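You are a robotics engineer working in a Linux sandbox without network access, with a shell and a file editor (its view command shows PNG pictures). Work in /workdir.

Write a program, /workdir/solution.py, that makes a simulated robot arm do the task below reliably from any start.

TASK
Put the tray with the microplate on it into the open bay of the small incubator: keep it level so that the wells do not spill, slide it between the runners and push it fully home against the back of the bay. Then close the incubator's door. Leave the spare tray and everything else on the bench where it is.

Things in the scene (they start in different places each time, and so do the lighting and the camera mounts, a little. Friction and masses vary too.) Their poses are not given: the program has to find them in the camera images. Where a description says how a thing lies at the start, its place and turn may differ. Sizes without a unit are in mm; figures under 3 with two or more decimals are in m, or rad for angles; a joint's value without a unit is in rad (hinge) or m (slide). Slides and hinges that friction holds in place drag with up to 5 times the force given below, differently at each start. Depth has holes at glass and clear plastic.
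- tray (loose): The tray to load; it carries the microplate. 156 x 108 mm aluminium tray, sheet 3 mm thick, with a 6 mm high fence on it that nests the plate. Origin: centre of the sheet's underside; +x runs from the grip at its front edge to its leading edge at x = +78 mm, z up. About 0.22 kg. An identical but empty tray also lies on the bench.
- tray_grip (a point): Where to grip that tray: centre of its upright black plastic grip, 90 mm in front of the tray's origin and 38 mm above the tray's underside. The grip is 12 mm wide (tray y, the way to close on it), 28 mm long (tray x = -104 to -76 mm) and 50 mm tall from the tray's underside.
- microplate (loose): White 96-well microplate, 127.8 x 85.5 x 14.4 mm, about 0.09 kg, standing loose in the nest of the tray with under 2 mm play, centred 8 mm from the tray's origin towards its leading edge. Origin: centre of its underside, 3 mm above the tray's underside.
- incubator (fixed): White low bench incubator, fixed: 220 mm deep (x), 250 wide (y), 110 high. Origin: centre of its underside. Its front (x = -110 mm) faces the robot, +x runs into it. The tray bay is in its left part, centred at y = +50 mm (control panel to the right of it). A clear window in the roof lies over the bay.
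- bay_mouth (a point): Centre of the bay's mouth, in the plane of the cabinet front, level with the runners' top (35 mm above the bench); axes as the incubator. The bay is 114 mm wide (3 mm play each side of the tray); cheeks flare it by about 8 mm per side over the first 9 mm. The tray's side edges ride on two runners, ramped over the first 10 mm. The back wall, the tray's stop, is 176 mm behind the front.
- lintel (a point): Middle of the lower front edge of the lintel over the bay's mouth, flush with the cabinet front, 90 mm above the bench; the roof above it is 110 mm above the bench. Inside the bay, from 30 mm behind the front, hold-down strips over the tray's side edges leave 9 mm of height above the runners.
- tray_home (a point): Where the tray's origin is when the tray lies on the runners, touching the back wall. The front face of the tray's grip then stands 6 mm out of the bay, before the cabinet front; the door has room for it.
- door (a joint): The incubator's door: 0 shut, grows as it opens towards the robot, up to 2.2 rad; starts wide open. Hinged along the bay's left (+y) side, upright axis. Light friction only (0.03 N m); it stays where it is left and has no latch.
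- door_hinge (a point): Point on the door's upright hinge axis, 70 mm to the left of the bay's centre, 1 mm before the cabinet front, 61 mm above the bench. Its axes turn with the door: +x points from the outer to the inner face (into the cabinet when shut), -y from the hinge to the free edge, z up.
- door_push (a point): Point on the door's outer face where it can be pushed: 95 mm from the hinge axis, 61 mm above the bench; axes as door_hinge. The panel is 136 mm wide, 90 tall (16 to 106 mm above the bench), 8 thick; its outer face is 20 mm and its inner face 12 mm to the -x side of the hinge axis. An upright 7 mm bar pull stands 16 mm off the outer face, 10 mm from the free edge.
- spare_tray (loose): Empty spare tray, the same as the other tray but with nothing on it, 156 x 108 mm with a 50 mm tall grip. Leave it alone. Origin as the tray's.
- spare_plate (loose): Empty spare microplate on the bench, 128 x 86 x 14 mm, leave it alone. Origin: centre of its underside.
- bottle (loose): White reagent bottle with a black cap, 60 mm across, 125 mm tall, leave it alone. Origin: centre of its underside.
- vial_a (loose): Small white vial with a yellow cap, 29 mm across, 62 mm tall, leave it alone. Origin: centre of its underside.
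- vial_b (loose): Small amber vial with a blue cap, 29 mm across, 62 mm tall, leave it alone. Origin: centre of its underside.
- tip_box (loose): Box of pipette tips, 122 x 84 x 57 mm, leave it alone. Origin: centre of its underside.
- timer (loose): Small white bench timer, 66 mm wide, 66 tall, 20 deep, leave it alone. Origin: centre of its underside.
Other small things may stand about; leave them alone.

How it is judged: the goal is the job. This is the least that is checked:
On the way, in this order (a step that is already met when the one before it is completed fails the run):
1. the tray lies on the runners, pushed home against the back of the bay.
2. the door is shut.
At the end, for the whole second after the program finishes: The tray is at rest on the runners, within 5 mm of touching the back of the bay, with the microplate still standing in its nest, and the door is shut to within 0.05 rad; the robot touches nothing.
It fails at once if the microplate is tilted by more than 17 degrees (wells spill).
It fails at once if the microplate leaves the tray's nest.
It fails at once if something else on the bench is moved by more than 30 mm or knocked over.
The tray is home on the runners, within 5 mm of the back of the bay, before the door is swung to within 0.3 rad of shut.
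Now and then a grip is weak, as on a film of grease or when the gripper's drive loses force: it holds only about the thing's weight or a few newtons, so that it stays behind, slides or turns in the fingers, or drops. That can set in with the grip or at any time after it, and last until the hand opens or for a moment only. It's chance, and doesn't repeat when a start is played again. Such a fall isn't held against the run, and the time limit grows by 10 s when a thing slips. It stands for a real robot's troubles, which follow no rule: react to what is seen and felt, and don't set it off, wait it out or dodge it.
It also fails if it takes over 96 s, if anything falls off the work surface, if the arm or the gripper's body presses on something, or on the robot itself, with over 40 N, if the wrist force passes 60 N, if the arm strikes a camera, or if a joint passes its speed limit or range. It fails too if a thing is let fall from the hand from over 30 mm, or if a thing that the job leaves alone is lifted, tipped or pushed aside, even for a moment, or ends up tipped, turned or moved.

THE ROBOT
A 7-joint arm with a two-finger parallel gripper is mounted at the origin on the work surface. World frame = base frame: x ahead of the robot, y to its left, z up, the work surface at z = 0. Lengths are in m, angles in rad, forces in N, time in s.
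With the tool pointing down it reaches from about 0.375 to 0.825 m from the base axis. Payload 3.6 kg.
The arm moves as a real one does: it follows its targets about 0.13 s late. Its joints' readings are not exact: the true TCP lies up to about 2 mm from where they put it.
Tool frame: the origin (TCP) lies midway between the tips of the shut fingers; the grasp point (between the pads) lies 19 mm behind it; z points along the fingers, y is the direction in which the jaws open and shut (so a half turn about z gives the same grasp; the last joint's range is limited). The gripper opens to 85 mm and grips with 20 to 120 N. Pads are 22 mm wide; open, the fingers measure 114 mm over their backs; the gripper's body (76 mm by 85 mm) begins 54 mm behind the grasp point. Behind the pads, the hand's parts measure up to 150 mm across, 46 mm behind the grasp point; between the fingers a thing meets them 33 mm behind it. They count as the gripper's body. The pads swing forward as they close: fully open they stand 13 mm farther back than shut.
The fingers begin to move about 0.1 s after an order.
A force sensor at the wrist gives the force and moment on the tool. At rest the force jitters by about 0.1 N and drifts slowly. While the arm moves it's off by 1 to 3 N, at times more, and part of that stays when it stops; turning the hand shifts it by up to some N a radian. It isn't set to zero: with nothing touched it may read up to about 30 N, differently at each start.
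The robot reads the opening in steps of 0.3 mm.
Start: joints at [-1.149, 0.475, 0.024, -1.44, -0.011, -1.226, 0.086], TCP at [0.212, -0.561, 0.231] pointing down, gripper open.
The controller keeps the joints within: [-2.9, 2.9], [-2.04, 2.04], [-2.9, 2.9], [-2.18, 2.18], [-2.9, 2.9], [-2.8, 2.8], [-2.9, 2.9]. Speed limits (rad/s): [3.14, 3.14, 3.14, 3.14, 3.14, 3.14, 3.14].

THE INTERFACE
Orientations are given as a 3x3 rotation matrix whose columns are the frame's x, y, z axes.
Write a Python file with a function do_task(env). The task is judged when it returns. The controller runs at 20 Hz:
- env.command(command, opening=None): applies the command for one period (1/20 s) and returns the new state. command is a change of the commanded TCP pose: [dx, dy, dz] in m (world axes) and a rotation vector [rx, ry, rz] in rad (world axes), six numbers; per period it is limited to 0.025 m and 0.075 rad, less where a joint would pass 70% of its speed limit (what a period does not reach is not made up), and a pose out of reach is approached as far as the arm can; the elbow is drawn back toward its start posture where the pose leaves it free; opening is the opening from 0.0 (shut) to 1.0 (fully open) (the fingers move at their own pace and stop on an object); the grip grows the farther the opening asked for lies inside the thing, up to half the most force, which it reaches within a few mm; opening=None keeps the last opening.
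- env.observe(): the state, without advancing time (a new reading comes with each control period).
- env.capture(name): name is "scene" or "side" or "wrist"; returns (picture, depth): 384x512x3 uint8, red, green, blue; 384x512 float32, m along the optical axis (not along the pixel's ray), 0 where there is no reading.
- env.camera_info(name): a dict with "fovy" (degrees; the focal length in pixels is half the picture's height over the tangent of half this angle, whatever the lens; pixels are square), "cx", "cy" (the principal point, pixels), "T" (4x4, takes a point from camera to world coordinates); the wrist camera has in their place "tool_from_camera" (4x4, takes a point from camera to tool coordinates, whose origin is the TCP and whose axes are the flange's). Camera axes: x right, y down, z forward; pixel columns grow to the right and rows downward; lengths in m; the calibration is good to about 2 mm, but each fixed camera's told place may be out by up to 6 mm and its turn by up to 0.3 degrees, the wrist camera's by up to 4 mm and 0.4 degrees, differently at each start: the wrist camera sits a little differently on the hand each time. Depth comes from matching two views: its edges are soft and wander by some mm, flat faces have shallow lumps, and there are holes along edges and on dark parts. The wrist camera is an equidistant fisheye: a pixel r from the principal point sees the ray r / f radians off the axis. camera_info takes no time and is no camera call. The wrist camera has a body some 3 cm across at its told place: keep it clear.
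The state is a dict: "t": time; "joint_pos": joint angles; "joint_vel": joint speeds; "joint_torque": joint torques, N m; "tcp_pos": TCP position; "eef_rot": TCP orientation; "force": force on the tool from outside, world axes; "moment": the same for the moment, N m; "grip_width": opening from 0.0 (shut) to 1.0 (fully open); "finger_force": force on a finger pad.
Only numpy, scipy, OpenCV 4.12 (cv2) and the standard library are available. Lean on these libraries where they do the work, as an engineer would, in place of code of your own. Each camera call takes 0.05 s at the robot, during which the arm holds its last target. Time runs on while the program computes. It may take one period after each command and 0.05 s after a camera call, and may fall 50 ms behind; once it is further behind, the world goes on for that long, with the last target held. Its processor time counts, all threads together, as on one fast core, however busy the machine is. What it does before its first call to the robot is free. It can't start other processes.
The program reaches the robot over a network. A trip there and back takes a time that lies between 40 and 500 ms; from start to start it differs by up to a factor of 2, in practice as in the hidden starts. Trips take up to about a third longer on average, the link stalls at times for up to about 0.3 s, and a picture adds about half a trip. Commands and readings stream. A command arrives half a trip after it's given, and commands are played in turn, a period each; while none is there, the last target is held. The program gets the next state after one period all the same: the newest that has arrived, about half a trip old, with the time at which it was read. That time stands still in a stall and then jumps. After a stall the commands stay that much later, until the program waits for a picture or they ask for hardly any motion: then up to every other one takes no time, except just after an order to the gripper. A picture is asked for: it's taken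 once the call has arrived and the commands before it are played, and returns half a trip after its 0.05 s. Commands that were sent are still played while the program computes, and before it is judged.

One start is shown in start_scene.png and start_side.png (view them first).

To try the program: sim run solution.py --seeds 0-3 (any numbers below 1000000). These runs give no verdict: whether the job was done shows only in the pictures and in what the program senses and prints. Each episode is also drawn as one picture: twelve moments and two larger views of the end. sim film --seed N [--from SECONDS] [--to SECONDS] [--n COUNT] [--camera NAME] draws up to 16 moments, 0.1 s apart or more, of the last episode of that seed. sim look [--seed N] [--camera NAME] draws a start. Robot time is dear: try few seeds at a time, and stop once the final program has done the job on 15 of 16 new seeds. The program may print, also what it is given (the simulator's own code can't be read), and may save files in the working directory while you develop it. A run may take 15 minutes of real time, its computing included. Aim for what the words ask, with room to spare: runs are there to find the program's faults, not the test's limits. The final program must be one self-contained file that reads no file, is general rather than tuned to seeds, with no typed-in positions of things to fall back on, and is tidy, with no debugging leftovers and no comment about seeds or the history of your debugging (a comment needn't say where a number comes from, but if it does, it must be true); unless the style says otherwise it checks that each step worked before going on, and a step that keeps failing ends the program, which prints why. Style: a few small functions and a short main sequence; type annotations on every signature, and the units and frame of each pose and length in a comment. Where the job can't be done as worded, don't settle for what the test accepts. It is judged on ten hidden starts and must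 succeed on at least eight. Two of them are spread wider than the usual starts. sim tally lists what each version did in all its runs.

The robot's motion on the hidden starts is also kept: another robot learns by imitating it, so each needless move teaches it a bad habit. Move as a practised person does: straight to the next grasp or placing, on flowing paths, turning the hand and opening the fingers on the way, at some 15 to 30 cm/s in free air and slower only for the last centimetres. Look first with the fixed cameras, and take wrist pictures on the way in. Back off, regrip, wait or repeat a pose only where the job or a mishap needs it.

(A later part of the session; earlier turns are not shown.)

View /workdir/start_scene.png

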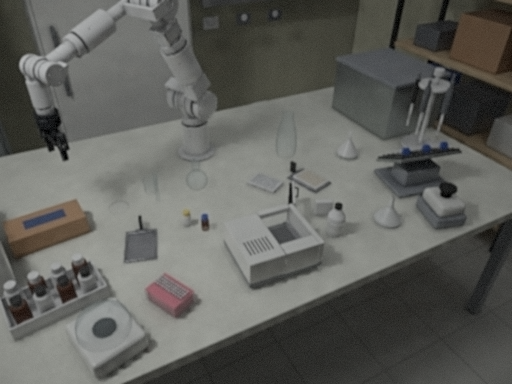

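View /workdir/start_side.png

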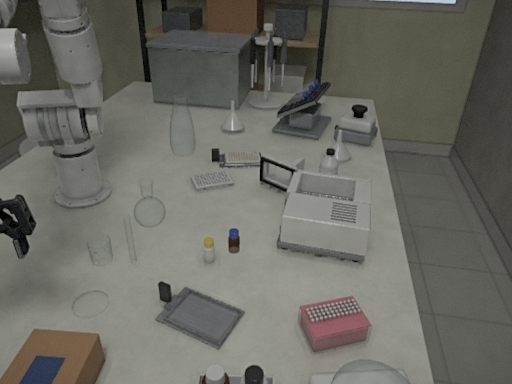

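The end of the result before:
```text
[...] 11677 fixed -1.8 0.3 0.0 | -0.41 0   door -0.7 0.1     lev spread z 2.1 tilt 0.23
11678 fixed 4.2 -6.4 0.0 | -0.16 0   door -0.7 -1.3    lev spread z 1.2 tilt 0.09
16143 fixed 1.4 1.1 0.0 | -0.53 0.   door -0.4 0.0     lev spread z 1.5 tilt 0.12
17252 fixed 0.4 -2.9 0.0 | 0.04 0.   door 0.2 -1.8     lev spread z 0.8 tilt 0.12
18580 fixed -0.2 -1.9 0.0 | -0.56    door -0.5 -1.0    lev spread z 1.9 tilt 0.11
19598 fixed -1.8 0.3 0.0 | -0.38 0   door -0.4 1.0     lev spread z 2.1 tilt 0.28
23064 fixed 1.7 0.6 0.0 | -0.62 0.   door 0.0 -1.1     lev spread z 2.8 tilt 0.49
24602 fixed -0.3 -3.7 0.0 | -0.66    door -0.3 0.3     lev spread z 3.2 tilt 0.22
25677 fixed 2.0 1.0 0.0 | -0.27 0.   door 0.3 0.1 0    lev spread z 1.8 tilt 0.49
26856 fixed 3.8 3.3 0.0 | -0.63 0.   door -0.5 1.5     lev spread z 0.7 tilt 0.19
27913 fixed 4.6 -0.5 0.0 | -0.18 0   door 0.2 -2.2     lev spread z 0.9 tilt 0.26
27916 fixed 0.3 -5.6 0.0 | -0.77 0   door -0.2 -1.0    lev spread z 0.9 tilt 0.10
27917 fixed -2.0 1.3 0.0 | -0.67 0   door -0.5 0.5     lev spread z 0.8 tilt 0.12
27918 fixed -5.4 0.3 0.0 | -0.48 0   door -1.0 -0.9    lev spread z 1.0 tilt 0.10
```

```bash
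cd /workdir && cat -n solution.py
```

```bash
cd /workdir && sim tally | tail -40
```

```text
     1	"""Load the tray with the microplate into the incubator's bay and shut the door.
     2	
     3	The tray is gripped from above, carried just over what stands in its way and slid in until
     4	the hand nears the lintel. The shut fingertips then push it home and swing the door to.
     5	
     6	Lengths are in m, angles in rad, forces in N. A Pose is a 4x4 matrix that takes points from a
     7	thing's own frame to the world frame, unless a comment names another. The frames are:
     8	  hand   at the TCP; x towards the wrist camera, z up while the fingers point down
     9	  tray   centre of the sheet's underside; x towards the leading edge, z up
    10	  mouth  on the bench under the middle of the bay's mouth; x into the bay, z up
    11	  door   on the bench under the hinge; x towards the inner face, -y towards the free edge
    12	"""
    13	from __future__ import annotations
    14	
    15	from collections import deque
    16	from contextlib import suppress
    17	from typing import Any, Callable, Sequence
    18	
    19	import cv2
    20	import numpy as np
    21	from numpy.linalg import inv, norm
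    22	from scipy.ndimage import binary_opening, convolve1d, map_coordinates
    23	from scipy.optimize import least_squares
    24	from scipy.sparse.csgraph import connected_components
    25	from scipy.spatial.distance import cdist
    26	from scipy.spatial.transform import Rotation
    27	
    28	Array = np.ndarray
    29	Pose = np.ndarray
    30	Box = tuple[float, float, float, float]  # x from, x to, y from, y to, m
    31	Leg = tuple[Pose, float]  # a hand pose to pass, and the speed towards it in m/s
    32	Test = Callable[[], bool]
    33	
    34	ATTEMPTS = 4
    35	PERIOD = 0.05  # s
    36	FAST, CREEP = 0.28, 0.016  # m/s in free air, and towards a hard stop
    37	TURN_RATE = 1.0  # rad/s
    38	INNER_REACH = 0.425  # m from the base axis; nearer than this the upright hand runs out of elbow
    39	
    40	# Hand frame, m.
    41	TOOL_FROM_HAND = np.diag([1.0, -1.0, -1.0, 1.0])
    42	FULL_OPENING = 0.085
    43	FINGER_HALF = 0.011  # from the TCP to the side of the shut fingertips
    44	PADS = np.array([0.0, 0.0, 0.019])  # the grasp point
    45	
    46	# Tray frame, m.
    47	LEADING_EDGE, GRIP_FRONT, GRIP_WIDTH = 0.078, -0.104, 0.012
    48	OUTLINE: Box = (GRIP_FRONT, LEADING_EDGE, -0.054, 0.054)
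    49	GRASP = np.array([-0.090, 0.0, 0.034])  # where the pads take the grip
    50	WELL_PITCH = 0.009
    51	FIRST_WELL = np.array([0.008 - 5.5 * WELL_PITCH, -3.5 * WELL_PITCH, 0.0174])
    52	HANGING_TILT = 1.3  # rad; the weight then hangs right under the grasp
    53	TRAY_MOMENT = 0.27  # N m that the loaded tray's weight exerts about the grip
    54	
    55	# Mouth frame, m. An edge is given by its two ends and the direction to its dark or clear side.
    56	RUNNER_Z, ROOF_Z, WINDOW_Z = 0.035, 0.110, 0.107
    57	CABINET: Box = (0.0, 0.220, -0.175, 0.075)
    58	OPEN_DOOR: Box = (-0.137, 0.0, 0.070, 0.165)  # holds the door at any wide angle
    59	WINDOW: Box = (0.024, 0.174, -0.057, 0.057)
    60	WINDOW_EDGES = np.array([[(0.024, -0.05, WINDOW_Z), (0.024, 0.05, WINDOW_Z), (1, 0, 0)],
    61	                         [(0.030, 0.057, WINDOW_Z), (0.17, 0.057, WINDOW_Z), (0, -1, 0)],
    62	                         [(0.030, -0.057, WINDOW_Z), (0.17, -0.057, WINDOW_Z), (0, 1, 0)],
    63	                         [(0.174, -0.05, WINDOW_Z), (0.174, 0.05, WINDOW_Z), (-1, 0, 0)]])
    64	HINGE = (-0.001, 0.070)
    65	# x of the tray's origin: lined up before the bay, let go on the runners, and home.
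    66	STAND_OFF_X, RELEASE_X, HOME_X = -0.020 - LEADING_EDGE, 0.050, 0.176 - LEADING_EDGE
    67	STAND_OFF_Z = RUNNER_Z + 0.006  # of the tray's underside
    68	PUSH_Z, PUSH_TILT = 0.054, 0.22  # the TCP's height, and the tilt (rad) that clears the lintel
    69	
    70	# Door frame, m: edges of the black seal on the inner face, and the TCP's place when pushing.
    71	SEAL_TOP = np.array([(-0.012, -0.03, 0.1055), (-0.012, -0.122, 0.1055), (1, 0, 0)])
    72	SEAL_SILL = np.array([(-0.012, -0.04, 0.029), (-0.012, -0.112, 0.029), (1, 0, 0)])
    73	SEAL_CORNER = np.array([[(-0.002, -0.04, 0.022), (-0.002, -0.125, 0.022), (0, 0, 1)],
    74	                        [(-0.002, -0.132, 0.028), (-0.002, -0.132, 0.07), (0, 1, 0)]])
    75	DOOR_PUSH = (-0.020 - FINGER_HALF, -0.095, 0.082)
    76	
    77	# World frame, m. GRID holds the points of the bench on which pictures are laid out.
    78	CELL = 0.005
    79	GRID = np.stack(np.meshgrid(np.arange(0.15, 1.1, CELL), np.arange(-0.75, 0.75, CELL), [0.0],
    80	                            indexing="ij"), -1)[:, :, 0]
    81	OVER_VIALS_Z, OVER_DOOR_Z, OVER_BOTTLE_Z = 0.085, 0.128, 0.148  # heights for passing over
    82	UP = np.array([0.0, 0.0, 1.0])
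    83	
    84	
    85	class Failure(Exception):
    86	    """A step did not work."""
    87	
    88	
    89	# ---------------------------------------------------------------------------- geometry
    90	
    91	def pose(x: float = 0.0, y: float = 0.0, z: float = 0.0,
    92	         yaw: float = 0.0, pitch: float = 0.0, roll: float = 0.0) -> Pose:
    93	    """A shift in m and a turn in rad."""
    94	    matrix = np.eye(4)
    95	    matrix[:3, :3] = Rotation.from_euler("ZYX", [yaw, pitch, roll]).as_matrix()
    96	    matrix[:3, 3] = x, y, z
    97	    return matrix
    98	
    99	
   100	def coordinates(frame: Pose) -> Array:
   101	    """The six arguments of pose() that give this frame."""
   102	    return np.r_[frame[:3, 3], Rotation.from_matrix(frame[:3, :3]).as_euler("ZYX")]
   103	
   104	
   105	def flat(frame: Pose, z: float = 0.0) -> Pose:
   106	    """The frame made level and put z m above the bench."""
   107	    x, y, _, yaw, _, _ = coordinates(frame)
   108	    return pose(x, y, z, yaw)
   109	
   110	
   111	def apply(frame: Pose, points: Array) -> Array:
   112	    """Points given in a frame, expressed in its parent frame."""
   113	    return points @ frame[:3, :3].T + frame[:3, 3]
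   114	
   115	
   116	def inside(frame: Pose, box: Box, margin: float = 0.0, points: Array = GRID) -> Array:
   117	    """Which points lie over a box of the frame, grown by a margin in m."""
   118	    x, y, _ = np.moveaxis(apply(inv(frame), points), -1, 0)
   119	    return np.maximum.reduce([box[0] - x, x - box[1], box[2] - y, y - box[3]]) < margin
   120	
   121	
   122	def door_frame(mouth: Pose, angle: float) -> Pose:
   123	    """The door's pose when it stands open by an angle."""
   124	    return mouth @ pose(*HINGE, yaw=-angle)
   125	
   126	
   127	# ---------------------------------------------------------------------------- seeing
   128	
   129	class View:
   130	    """A picture with its depth. The camera's tilt and height are corrected on the bench."""
   131	
   132	    def __init__(self, rgb: Array, depth: Array, info: dict[str, Any], camera: Pose) -> None:
   133	        self.rgb = cv2.GaussianBlur(rgb.astype(np.float32), (0, 0), 0.8)
   134	        self.depth = np.where(depth > 0, depth, np.nan)  # m along the optical axis
   135	        self.fisheye = "tool_from_camera" in info
   136	        self.focal = depth.shape[0] / 2 / np.tan(np.radians(info["fovy"]) / 2)  # pixels
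   137	        self.centre = np.array([info["cx"], info["cy"]])  # pixels
   138	        self.camera = camera.copy()
   139	        local = self.rays(np.dstack(np.indices(depth.shape)[::-1])) * self.depth[..., None]
   140	        self._level(local[::4, ::4].reshape(-1, 3))
   141	        self.cloud = apply(self.camera, local)  # world frame, m; NaN at holes
   142	        self.heights = self.cloud[..., 2]
   143	
   144	    def _level(self, local: Array) -> None:
   145	        """Put the bench, found among these camera-frame points, at z = 0."""
   146	        points = apply(self.camera, local)
   147	        bench = (abs(points[:, 2]) < 0.015) & (norm(points[:, :2], axis=1) < 0.9)
   148	        if bench.sum() < 500:
   149	            return
   150	        design, z = np.c_[points[bench, :2], np.ones(bench.sum())], points[bench, 2]
   151	        inliers = abs(z - np.percentile(z, 25)) < 0.003  # low things lie on it, not under it
   152	        for _ in range(8):
   153	            plane = np.linalg.lstsq(design[inliers], z[inliers], rcond=None)[0]
   154	            misfit = abs(design @ plane - z)
   155	            inliers = misfit < 4 * np.median(misfit[inliers])
   156	        self.camera[:3, :3] = pose(pitch=plane[0], roll=-plane[1])[:3, :3] @ self.camera[:3, :3]
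   157	        self.camera[2, 3] -= apply(self.camera, local[bench][inliers])[:, 2].mean()
   158	
   159	    def rays(self, pixels: Array) -> Array:
   160	        """Camera-frame directions, with z = 1, of pixels (column, row)."""
   161	        xy = (pixels - self.centre) / self.focal
   162	        if self.fisheye:
   163	            angle = norm(xy, axis=-1, keepdims=True) + 1e-9
   164	            xy = xy * np.tan(angle) / angle
   165	        return np.concatenate([xy, np.ones_like(xy[..., :1])], -1)
   166	
   167	    def project(self, points: Array) -> Array:
   168	        """Pixels (column, row) of world points."""
   169	        local = apply(inv(self.camera), points)
   170	        radius = norm(local[..., :2], axis=-1, keepdims=True) + 1e-9
   171	        off_axis = np.arctan2(radius, local[..., 2:]) if self.fisheye else radius / local[..., 2:]
   172	        return local[..., :2] / radius * off_axis * self.focal + self.centre
   173	
   174	    def sample(self, image: Array, points: Array) -> Array:
   175	        """A one-channel image's values at a 2-D array of world points; NaN outside it."""
   176	        return cv2.remap(image.astype(np.float32), self.project(points).astype(np.float32), None,
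   177	                         cv2.INTER_LINEAR, borderValue=np.nan)
   178	
   179	    def darkness(self) -> Array:
   180	        """0 for as light as the bench, 1 for black."""
   181	        grey = self.rgb.mean(2)
   182	        return np.clip(1 - grey / np.percentile(grey, 70), 0, 1)
   183	
   184	    def yellowness(self) -> Array:
   185	        """About 0 on grey things, 0.1 to 0.3 on filled wells."""
   186	        return (self.rgb[..., :2].mean(2) - self.rgb[..., 2]) / np.maximum(self.rgb.mean(2), 60)
   187	
   188	    def clearness(self) -> Array:
   189	        """1 in the wide holes that glass leaves in the depth, else 0."""
   190	        holes = cv2.morphologyEx(np.isnan(self.depth).astype(np.float32), cv2.MORPH_OPEN,
   191	                                 np.ones((5, 5), np.uint8))
   192	        return cv2.GaussianBlur(holes, (0, 0), 1)
   193	
   194	
   195	def match(layers: Sequence[tuple[Array, dict[Box, float]]], yaws: Array) -> tuple[Pose, float]:
   196	    """The pose on GRID at which each layer best fits its weighted boxes, and its score."""
   197	    steps = np.arange(-50, 51) * CELL
   198	    offsets = np.stack(np.meshgrid(steps, steps, [0.0], indexing="ij"), -1)[:, :, 0]
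   199	    best, best_score = np.eye(4), -np.inf
   200	    for yaw in yaws:
   201	        score = np.ones(GRID.shape[:2], np.float32)
   202	        for layer, weights in layers:
   203	            masks = {box: inside(pose(yaw=yaw), box, points=offsets) for box in weights}
   204	            kernel = sum(weights[box] * mask / mask.sum() for box, mask in masks.items())
   205	            score *= cv2.filter2D(layer.astype(np.float32), -1, kernel,
   206	                                  borderType=cv2.BORDER_CONSTANT).clip(0)
   207	        cell = np.unravel_index(score.argmax(), score.shape)
   208	        if score[cell] > best_score:
   209	            best, best_score = pose(*GRID[cell], yaw), float(score[cell])
   210	    return best, best_score
   211	
   212	
   213	def fit_edges(view: View, marked: Array, frame: Pose, edges: Array) -> Pose:
   214	    """Shift and turn a frame on the bench until its edges lie where `marked` steps up."""
   215	    points = np.linspace(edges[:, 0], edges[:, 1], 40, axis=1)  # in the frame, m
   216	    pixels_per_m = view.focal / (view.camera[2, 3] - points[..., 2].mean())
   217	    for reach in np.array([0.011, 0.011, 0.004, 0.002]) * pixels_per_m + 3:
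   218	        pixels = view.project(apply(frame, points))
   219	        normals = np.gradient(pixels, axis=1)[..., ::-1] * [1, -1]
   220	        inward = view.project(apply(frame, points + 0.001 * edges[:, None, 2])) - pixels
   221	        normals *= (np.sign((inward * normals).sum(-1)) / norm(normals, axis=-1))[..., None]
   222	        offsets = np.arange(-reach, reach, 0.25)
   223	        lines = pixels[..., None, :] + offsets[:, None] * normals[..., None, :]
   224	        profiles = map_coordinates(marked, [lines[..., 1], lines[..., 0]], order=1, cval=np.nan)
   225	        rise = np.nan_to_num(profiles[..., 8:] - profiles[..., :-8])
   226	        seen = rise.max(-1) > 0.08
   227	        found = pixels + offsets[rise.argmax(-1) + 4, None] * normals
   228	
   229	        def misfit(change: Array) -> Array:  # pixels
   230	            moved = frame @ pose(change[0], change[1], yaw=change[2])
   231	            return (seen * ((view.project(apply(moved, points)) - found) * normals).sum(-1)).ravel()
   232	
   233	        x, y, yaw = least_squares(misfit, np.zeros(3), loss="cauchy", f_scale=reach / 4,
   234	                                  x_scale=[0.001, 0.001, 0.01]).x
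   235	        frame = frame @ pose(x, y, yaw=yaw)
   236	    if seen.sum(1).min() < 6:
   237	        raise Failure("an edge of the incubator is not in sight")
   238	    return frame
   239	
   240	
   241	def find_mouth(views: Sequence[View]) -> Pose:
   242	    """The mouth's pose from the fixed cameras: find the roof, then fit its window's edges."""
   243	    roof = np.any([abs(view.sample(view.heights, GRID + ROOF_Z * UP) - ROOF_Z) < 0.012
   244	                   for view in views], 0)
   245	    glass = np.mean([view.sample(view.clearness(), GRID + WINDOW_Z * UP) for view in views], 0)
   246	    window = {WINDOW: 2.0, (0.009, 0.189, -0.072, 0.072): -1.5}  # and with its surroundings
   247	    rough, score = match([(roof, {CABINET: 1.4}), (np.nan_to_num(glass), window)],
   248	                         np.radians(np.arange(-60, 61, 5)))
   249	    if score < 0.3:
   250	        raise Failure("the incubator is not in sight")
   251	    fits = []
   252	    for view in views:
   253	        with suppress(Failure):
   254	            fits.append(coordinates(fit_edges(view, view.clearness(), rough, WINDOW_EDGES)))
   255	    if not fits:
   256	        raise Failure("the incubator's window is not in sight")
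   257	    return pose(*np.mean(fits, 0))
   258	
   259	
   260	def find_tray(views: Sequence[View]) -> Pose:
   261	    """The loaded tray's rough pose on the bench: a raised yellowish plate and a black grip."""
   262	    plates, grips = [], []
   263	    for view in views:
   264	        top, tint, dark = GRID + FIRST_WELL[2] * UP, view.yellowness(), view.darkness()
< truncated lines 265-419 >
...(4)
   420	        tool[:3, :3], tool[:3, 3] = self.states[-1]["eef_rot"], self.states[-1]["tcp_pos"]
   421	        return tool @ TOOL_FROM_HAND
   422	
   423	    def felt(self, name: str, count: int = 3) -> Array:
   424	        """The median of a reading over the last `count` periods."""
   425	        return np.median([state[name] for state in self.states][-count:], axis=0)
   426	
   427	    def resisted(self, direction: Array, limit: float) -> bool:
   428	        """Whether over `limit` N of new force opposes a motion in a world direction."""
   429	        return (self.felt("force", 20) - self.felt("force")) @ direction > limit
   430	
   431	    def holds_grip(self) -> bool:
   432	        """Whether the fingers stand as far apart as the tray's grip is wide."""
   433	        return abs(self.felt("grip_width", 1) * FULL_OPENING - GRIP_WIDTH) < 0.004
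   434	
   435	    def squeezes(self) -> bool:
   436	        """Whether the fingers press firmly on the tray's grip."""
   437	        return self.holds_grip() and self.felt("finger_force", 1) > 30
   438	
   439	    def step(self, target: Pose, opening: float | None = None) -> None:
   440	        """Command a hand pose, and perhaps an opening (0 to 1), for one period."""
   441	        shift = (target - self.target)[:3, 3]
   442	        turn = Rotation.from_matrix(target[:3, :3] @ self.target[:3, :3].T).as_rotvec()
   443	        self.states.append(self.env.command(np.r_[shift, turn], opening))
   444	        self.target = target
   445	
   446	    def hold(self, seconds: float, opening: float | None = None,
   447	             stop: Test = lambda: False) -> None:
   448	        """Stay in place for a time, or until stop()."""
   449	        for _ in range(round(seconds / PERIOD)):
   450	            self.step(self.target, opening)
   451	            if stop():
   452	                return
   453	
   454	    def move(self, *legs: Leg, opening: float | None = None, stop: Test = lambda: False) -> bool:
   455	        """Pass through hand poses; True if stop() ended the move early."""
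   456	        for target in smooth_path(self.target, legs):
   457	            creeping = norm(target[:3, 3] - self.target[:3, 3]) < 2 * CREEP * PERIOD
   458	            self.step(target, opening)
   459	            while creeping and self.states[-1]["t"] == self.states[-2]["t"]:
   460	                self.step(self.target)  # the link is stalled, so a contact would go unfelt
   461	            if stop():
   462	                return True
   463	        return False
   464	
   465	    def ease_off(self) -> None:
   466	        """Take back the part of the target that a contact keeps the hand from reaching."""
   467	        behind = (self.hand() - self.target)[:3, 3]  # world axes, m
   468	        self.step(pose(*behind / max(1.0, norm(behind) / 0.02)) @ self.target)
   469	
   470	    def capture(self, name: str) -> View:
   471	        """A camera's picture, placed in the world."""
   472	        rgb, depth = self.env.capture(name)
   473	        self.states.append(self.env.observe())
   474	        info = self.env.camera_info(name)
   475	        if name != "wrist":
   476	            return View(rgb, depth, info, info["T"])
   477	        tool = self.hand() @ pose(*self.camera_shift) @ TOOL_FROM_HAND
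   478	        return View(rgb, depth, info, tool @ info["tool_from_camera"])
   479	
   480	    def look(self) -> View:
   481	        """A wrist picture, taken once the arm has caught up with its target."""
   482	        self.hold(0.15)
   483	        view = self.capture("wrist")
   484	        error = coordinates(inv(self.target) @ self.hand())
   485	        if norm(error[:3]) > 0.007 or norm(error[3:]) > 0.025:  # the controller cut a move short
   486	            self.target = self.hand()
   487	        return view
   488	
   489	
   490	class LoadWatch:
   491	    """Tells a slip by the loss of the moment that the tray's weight puts on the wrist."""
   492	
   493	    def __init__(self, arm: Arm) -> None:
   494	        """To be made with the open fingers at the grip."""
   495	        self.arm = arm
   496	        self.lifted_z = arm.target[2, 3] + 0.009  # the TCP's height once the tray is off the bench
   497	        self.unloaded = arm.felt("moment")  # N m, world axes
   498	
   499	    def slipped(self) -> bool:
   500	        """To be asked once per period."""
   501	        hand = self.arm.hand()
   502	        if hand[2, 3] < self.lifted_z:
   503	            return False
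   504	        change = self.arm.felt("moment", 5) - self.unloaded - TRAY_MOMENT * hand[:3, 1]
   505	        self.unloaded = self.unloaded + 0.2 * change  # follows the sensor's drift
   506	        return change @ hand[:3, 1] < -0.55 * TRAY_MOMENT or not self.arm.squeezes()
   507	
   508	
   509	# ---------------------------------------------------------------------------- the job
   510	
   511	def grasp_pose(tray: Pose, mouth: Pose) -> Pose:
   512	    """The hand's pose on the grip, leaning forward where it has to come close to the base."""
   513	    nearest = min(norm(apply(frame, GRASP)[:2]) for frame in (tray, mouth @ pose(STAND_OFF_X)))
   514	    lean = np.clip((INNER_REACH - nearest) / 0.33, 0.0, 0.12)  # the wrist is 0.33 m behind the TCP
   515	    return pose(*apply(tray, GRASP), coordinates(tray)[3], lean) @ pose(*-PADS)
   516	
   517	
   518	def approach(arm: Arm, views: Sequence[View], mouth: Pose) -> Pose:
   519	    """Find the loaded tray and bring the open hand 0.12 m above its grip; returns its rough pose."""
   520	    tray = find_tray(views)
   521	    arm.move((pose(z=0.12) @ grasp_pose(tray, mouth), FAST), opening=0.45)
   522	    return tray
   523	
   524	
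   525	def grasp(arm: Arm, hand: Pose) -> LoadWatch:
   526	    """Go down to a hand pose on the grip and close the fingers."""
   527	    above = [(pose(z=z) @ hand, 0.2) for z in (0.055, 0.012) if hand[2, 3] + z < arm.target[2, 3]]
   528	    arm.move(*above, (hand, 0.08))
   529	    watch = LoadWatch(arm)
   530	    arm.hold(1.0, opening=0.0, stop=arm.squeezes)
   531	    if not arm.squeezes():
   532	        raise Failure("the fingers have no firm hold of the tray's grip")
   533	    return watch
   534	
   535	
   536	def carry(arm: Arm, tray: Pose, mouth: Pose, height: float, watch: LoadWatch) -> None:
   537	    """Lift the tray to a height (m), carry it level and lower it in front of the bay."""
   538	    grip = inv(flat(tray)) @ arm.target  # the hand in the tray frame
   539	    goal = mouth @ pose(STAND_OFF_X)
   540	    stations = [(flat(tray, 0.026), 0.07), (flat(tray, height), 0.22),
   541	                (flat(goal, height), FAST), (flat(goal, STAND_OFF_Z), 0.22)]
   542	    if arm.move(*[(station @ grip, speed) for station, speed in stations], stop=watch.slipped):
   543	        raise Failure("the tray slipped in the fingers")
   544	
   545	
   546	def insert(arm: Arm, mouth: Pose, watch: LoadWatch) -> tuple[Pose, float]:
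   547	    """Line the tray up and slide it onto the runners; returns the mouth's pose and door's angle."""
   548	    view = arm.look()
   549	    tray = locate_tray(view, arm.hand())
   550	    if tray[2, 2] < np.cos(0.07):  # more than the hand should make up for
   551	        raise Failure("the tray has turned in the fingers")
   552	    grip = inv(tray) @ arm.hand()  # the hand in the tray frame
   553	    mouth, angle = locate_open_door(view, mouth)
   554	
   555	    def hand_at(x: float, lift: float) -> Pose:  # the tray's x, mouth frame; m above the runners
   556	        return mouth @ pose(x, 0, RUNNER_Z + lift) @ grip
   557	
   558	    def trouble() -> bool:
   559	        entered = (inv(mouth) @ arm.hand() @ inv(grip))[0, 3] + LEADING_EDGE > 0.008
   560	        return arm.resisted(mouth[:3, 0], 9) or (not entered and watch.slipped())
   561	
   562	    if arm.move((hand_at(STAND_OFF_X + 0.006, 0.0035), 0.05),
   563	                (hand_at(0.035 - LEADING_EDGE, 0.002), 0.05),  # under the hold-down strips
   564	                (hand_at(RELEASE_X, 0.0), 0.11), stop=trouble):
   565	        arm.ease_off()
   566	        arm.move((hand_at(STAND_OFF_X, 0.003), 0.08))
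   567	        raise Failure("the tray slipped or caught on its way into the bay")
   568	    return mouth, angle
   569	
   570	
   571	def hanging(arm: Arm) -> tuple[Array, float, float]:
   572	    """How the tray hangs: the grasp point (tray frame, m), its tilt, its leading edge's z (m)."""
   573	    view = arm.look()
   574	    pivot = apply(arm.hand(), PADS)  # world frame, m
   575	    ahead, pads = LEADING_EDGE - GRASP[0], GRASP.copy()
   576	    try:
   577	        tray = locate_tray(view, arm.hand())
   578	        tilt, pads[2] = coordinates(tray)[4], apply(inv(tray), pivot)[2]
   579	    except Failure:  # its wells are out of sight: it has swung down as far as it can
   580	        tilt = min(HANGING_TILT, np.arcsin(min(1.0, pivot[2] / np.hypot(ahead, pads[2])))
   581	                   - np.arctan2(pads[2], ahead))
   582	    return pads, tilt, pivot[2] - ahead * np.sin(tilt) - pads[2] * np.cos(tilt)
   583	
   584	
   585	def lay_down(arm: Arm, spot: Pose, height: float) -> None:
   586	    """Lay a tray that may hang askew at a pose on the bench, and let go of it.
   587	
   588	    Its leading edge, passing things at `height` m, is set down first; lowering the hand about
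   589	    that edge then turns the tray level in the fingers.
   590	    """
   591	    def hand_at(tilted: float, lift: float) -> Pose:  # the leading edge `lift` m above its place
   592	        tray = spot @ pose(LEADING_EDGE, 0, lift, pitch=tilted) @ pose(-LEADING_EDGE)
   593	        return pose(*apply(tray, pads), coordinates(spot)[3], lean) @ pose(*-PADS)
   594	
   595	    lean = coordinates(arm.target)[4]
   596	    pads, tilt, edge_z = hanging(arm)
   597	    far = norm((hand_at(tilt, 0.0) - arm.target)[:2, 3]) > 0.045
   598	    if far and (edge_z > 0.008 or tilt > 0.7):  # a gentle slope can slide along the bench
   599	        rise = max(0.0, height - edge_z)
   600	        arm.move((pose(z=rise) @ arm.target, 0.15), (hand_at(tilt, edge_z + rise), 0.15))
   601	        pads, tilt, edge_z = hanging(arm)
   602	    down = [(hand_at(tilt, lift), 0.15) for lift in (edge_z, np.clip(edge_z, 0.003, 0.02))]
   603	    arc = [(hand_at(tilted, 0.003), 0.07) for tilted in np.linspace(tilt, 0.0, 6)]
   604	    if arm.move(*down, *arc, stop=lambda: arm.resisted(-UP, 20)):
   605	        arm.ease_off()
   606	    arm.hold(0.3, opening=0.45)
   607	
   608	
   609	def load_tray(arm: Arm, views: Sequence[View], mouth: Pose) -> tuple[Pose, float]:
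   610	    """Bring the tray onto the runners; returns the mouth's pose and the door's angle."""
   611	    tray, height = approach(arm, views, mouth), OVER_DOOR_Z
   612	    for _ in range(ATTEMPTS):
   613	        try:
   614	            tray = locate_tray(arm.look(), tray)
   615	            height = carry_height(views, tray, mouth)
   616	            watch = grasp(arm, grasp_pose(tray, mouth))
   617	            carry(arm, tray, mouth, height, watch)
   618	            return insert(arm, mouth, watch)
   619	        except Failure as failure:
   620	            print(f"Mishap: {failure}.")
   621	        if arm.holds_grip():
   622	            tray = min(flat(tray), mouth @ pose(STAND_OFF_X),  # the nearer of two clear spots
   623	                       key=lambda spot: norm(apply(spot, GRASP) - arm.target[:3, 3]))
   624	            lay_down(arm, tray, height)
   625	        else:
   626	            arm.move((flat(arm.target, 0.2), 0.2), opening=0.45)
   627	            tray = approach(arm, [arm.capture(name) for name in ("scene", "side", "wrist")], mouth)
   628	    raise Failure("the tray could not be brought into the bay")
   629	
   630	
   631	def push_home(arm: Arm, mouth: Pose) -> Pose:
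   632	    """Let go and push the grip with the shut fingertips; returns the mouth's pose as last seen."""
   633	    view = arm.look()
   634	    with suppress(Failure):
   635	        mouth = fit_edges(view, view.clearness(), mouth, WINDOW_EDGES[:3])
   636	
   637	    def hand_at(x: float) -> Pose:  # touching the grip of a tray at this x, mouth frame
   638	        return mouth @ pose(x + GRIP_FRONT - FINGER_HALF, 0, PUSH_Z, pitch=-PUSH_TILT)
   639	
   640	    arm.move((hand_at(locate_on_runners(view, mouth) - 0.010), 0.15), opening=0.3)
   641	    legs = [(hand_at(HOME_X - 0.005), 0.08), (hand_at(HOME_X + 0.008), CREEP)]
   642	    for limit in (5, 10, 15):  # N
   643	        stopped = arm.move(*legs, opening=0.0, stop=lambda: arm.resisted(mouth[:3, 0], limit))
   644	        gap = (hand_at(HOME_X) - arm.hand())[:3, 3] @ mouth[:3, 0]  # m
   645	        arm.ease_off()
   646	        if stopped and gap < 0.003:
   647	            return mouth
   648	        legs = legs[-1:]
   649	    raise Failure("the tray was not felt to reach the back of the bay")
   650	
   651	
   652	def close_door(arm: Arm, mouth: Pose, angle: float) -> None:
   653	    """Reach over the door, swing it to with the shut fingertips and see that it is shut."""
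   654	    def hand_at(opened: float, gap: float = 0.0, z: float = DOOR_PUSH[2]) -> Pose:
   655	        """`gap` m off the outer face of the door, open by an angle, and z m above the bench."""
   656	        return door_frame(mouth, opened) @ pose(DOOR_PUSH[0] - gap, DOOR_PUSH[1], z, yaw=opened)
   657	
   658	    def shut() -> bool:  # lower down, the force is what is left of pushing the tray
   659	        return arm.hand()[2, 3] > PUSH_Z + 0.02 and arm.resisted(mouth[:3, 0], 5)
   660	
   661	    way_out = [(mouth @ pose(-0.036, 0, 0.068, pitch=-PUSH_TILT), 0.15),
   662	               (mouth @ pose(-0.052, 0.03, OVER_DOOR_Z, pitch=-PUSH_TILT / 2), FAST)]
   663	    for _ in range(ATTEMPTS):
   664	        swing = [(hand_at(opened), 0.2) for opened in np.linspace(max(angle, 0.08), 0.08, 12)]
   665	        arm.move(*way_out, (hand_at(angle, 0.018, OVER_DOOR_Z), FAST), (hand_at(angle, 0.018), 0.2),
   666	                 *swing, (hand_at(-0.07), CREEP), stop=shut)
   667	        arm.ease_off()
   668	        arm.move((flat(arm.target, OVER_DOOR_Z) @ pose(-0.025), 0.15))
   669	        angle, way_out = door_angle(arm.look(), mouth, SEAL_TOP, least=-0.1), []
   670	        if angle < 0.035:
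   671	            return
   672	    raise Failure("the door does not shut")
   673	
   674	
   675	def do_task(env: Any) -> None:
   676	    """Put the loaded tray into the incubator, push it home and shut the door."""
   677	    arm = Arm(env)
   678	    views = [arm.capture("scene"), arm.capture("side")]
   679	    try:
   680	        mouth, angle = load_tray(arm, views, find_mouth(views))
   681	        mouth = push_home(arm, mouth)
   682	        close_door(arm, mouth, angle)
   683	    except Failure as failure:
   684	        print(f"Stopped: {failure}.")
   685	    else:
   686	        print("The tray is home and the door is shut.")
```

```text
versions 1-1: 1 runs
version 2, dev/grab.py: 11 runs, on seeds 1-11; peak wrist force 0 N, highest fall 0 mm, largest shift of a thing to be left alone 0 mm
version 3, dev/explore.py: 1 runs, on seeds 0; peak wrist force 2 N, highest fall 0 mm, largest shift of a thing to be left alone 0 mm
version 4, dev/wrap.py: 6 runs, on seeds 0-5; peak wrist force 35 N, highest fall 8 mm, largest shift of a thing to be left alone 0 mm
version 5, dev/wrap.py: 4 runs, on seeds 6-9; peak wrist force 24 N, highest fall 2 mm, largest shift of a thing to be left alone 0 mm
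version 6, dev/f_A.py: 1 runs, on seeds 10; peak wrist force 22 N, highest fall 1 mm, largest shift of a thing to be left alone 0 mm
version 7, dev/f_C.py: 1 runs, on seeds 11; peak wrist force 21 N, highest fall 2 mm, largest shift of a thing to be left alone 0 mm
version 8, dev/f_A.py: 1 runs, on seeds 5; peak wrist force 22 N, highest fall 1 mm, largest shift of a thing to be left alone 0 mm
version 9, dev/f_B.py: 1 runs, on seeds 9; peak wrist force 21 N, highest fall 11 mm, largest shift of a thing to be left alone 8 mm
version 10, dev/f_D.py: 3 runs, on seeds 2; peak wrist force 57 N, highest fall 32 mm, largest shift of a thing to be left alone 0 mm
version 11, dev/f_E.py: 1 runs, on seeds 4; peak wrist force 22 N, highest fall 2 mm, largest shift of a thing to be left alone 0 mm
version 12, dev/f_off.py: 1 runs, on seeds 3; peak wrist force 19 N, highest fall 2 mm, largest shift of a thing to be left alone 0 mm
version 13, dev/wrap.py: 4 runs, on seeds 100-103; peak wrist force 22 N, highest fall 2 mm, largest shift of a thing to be left alone 0 mm
The program as it stands hasn't run.
```

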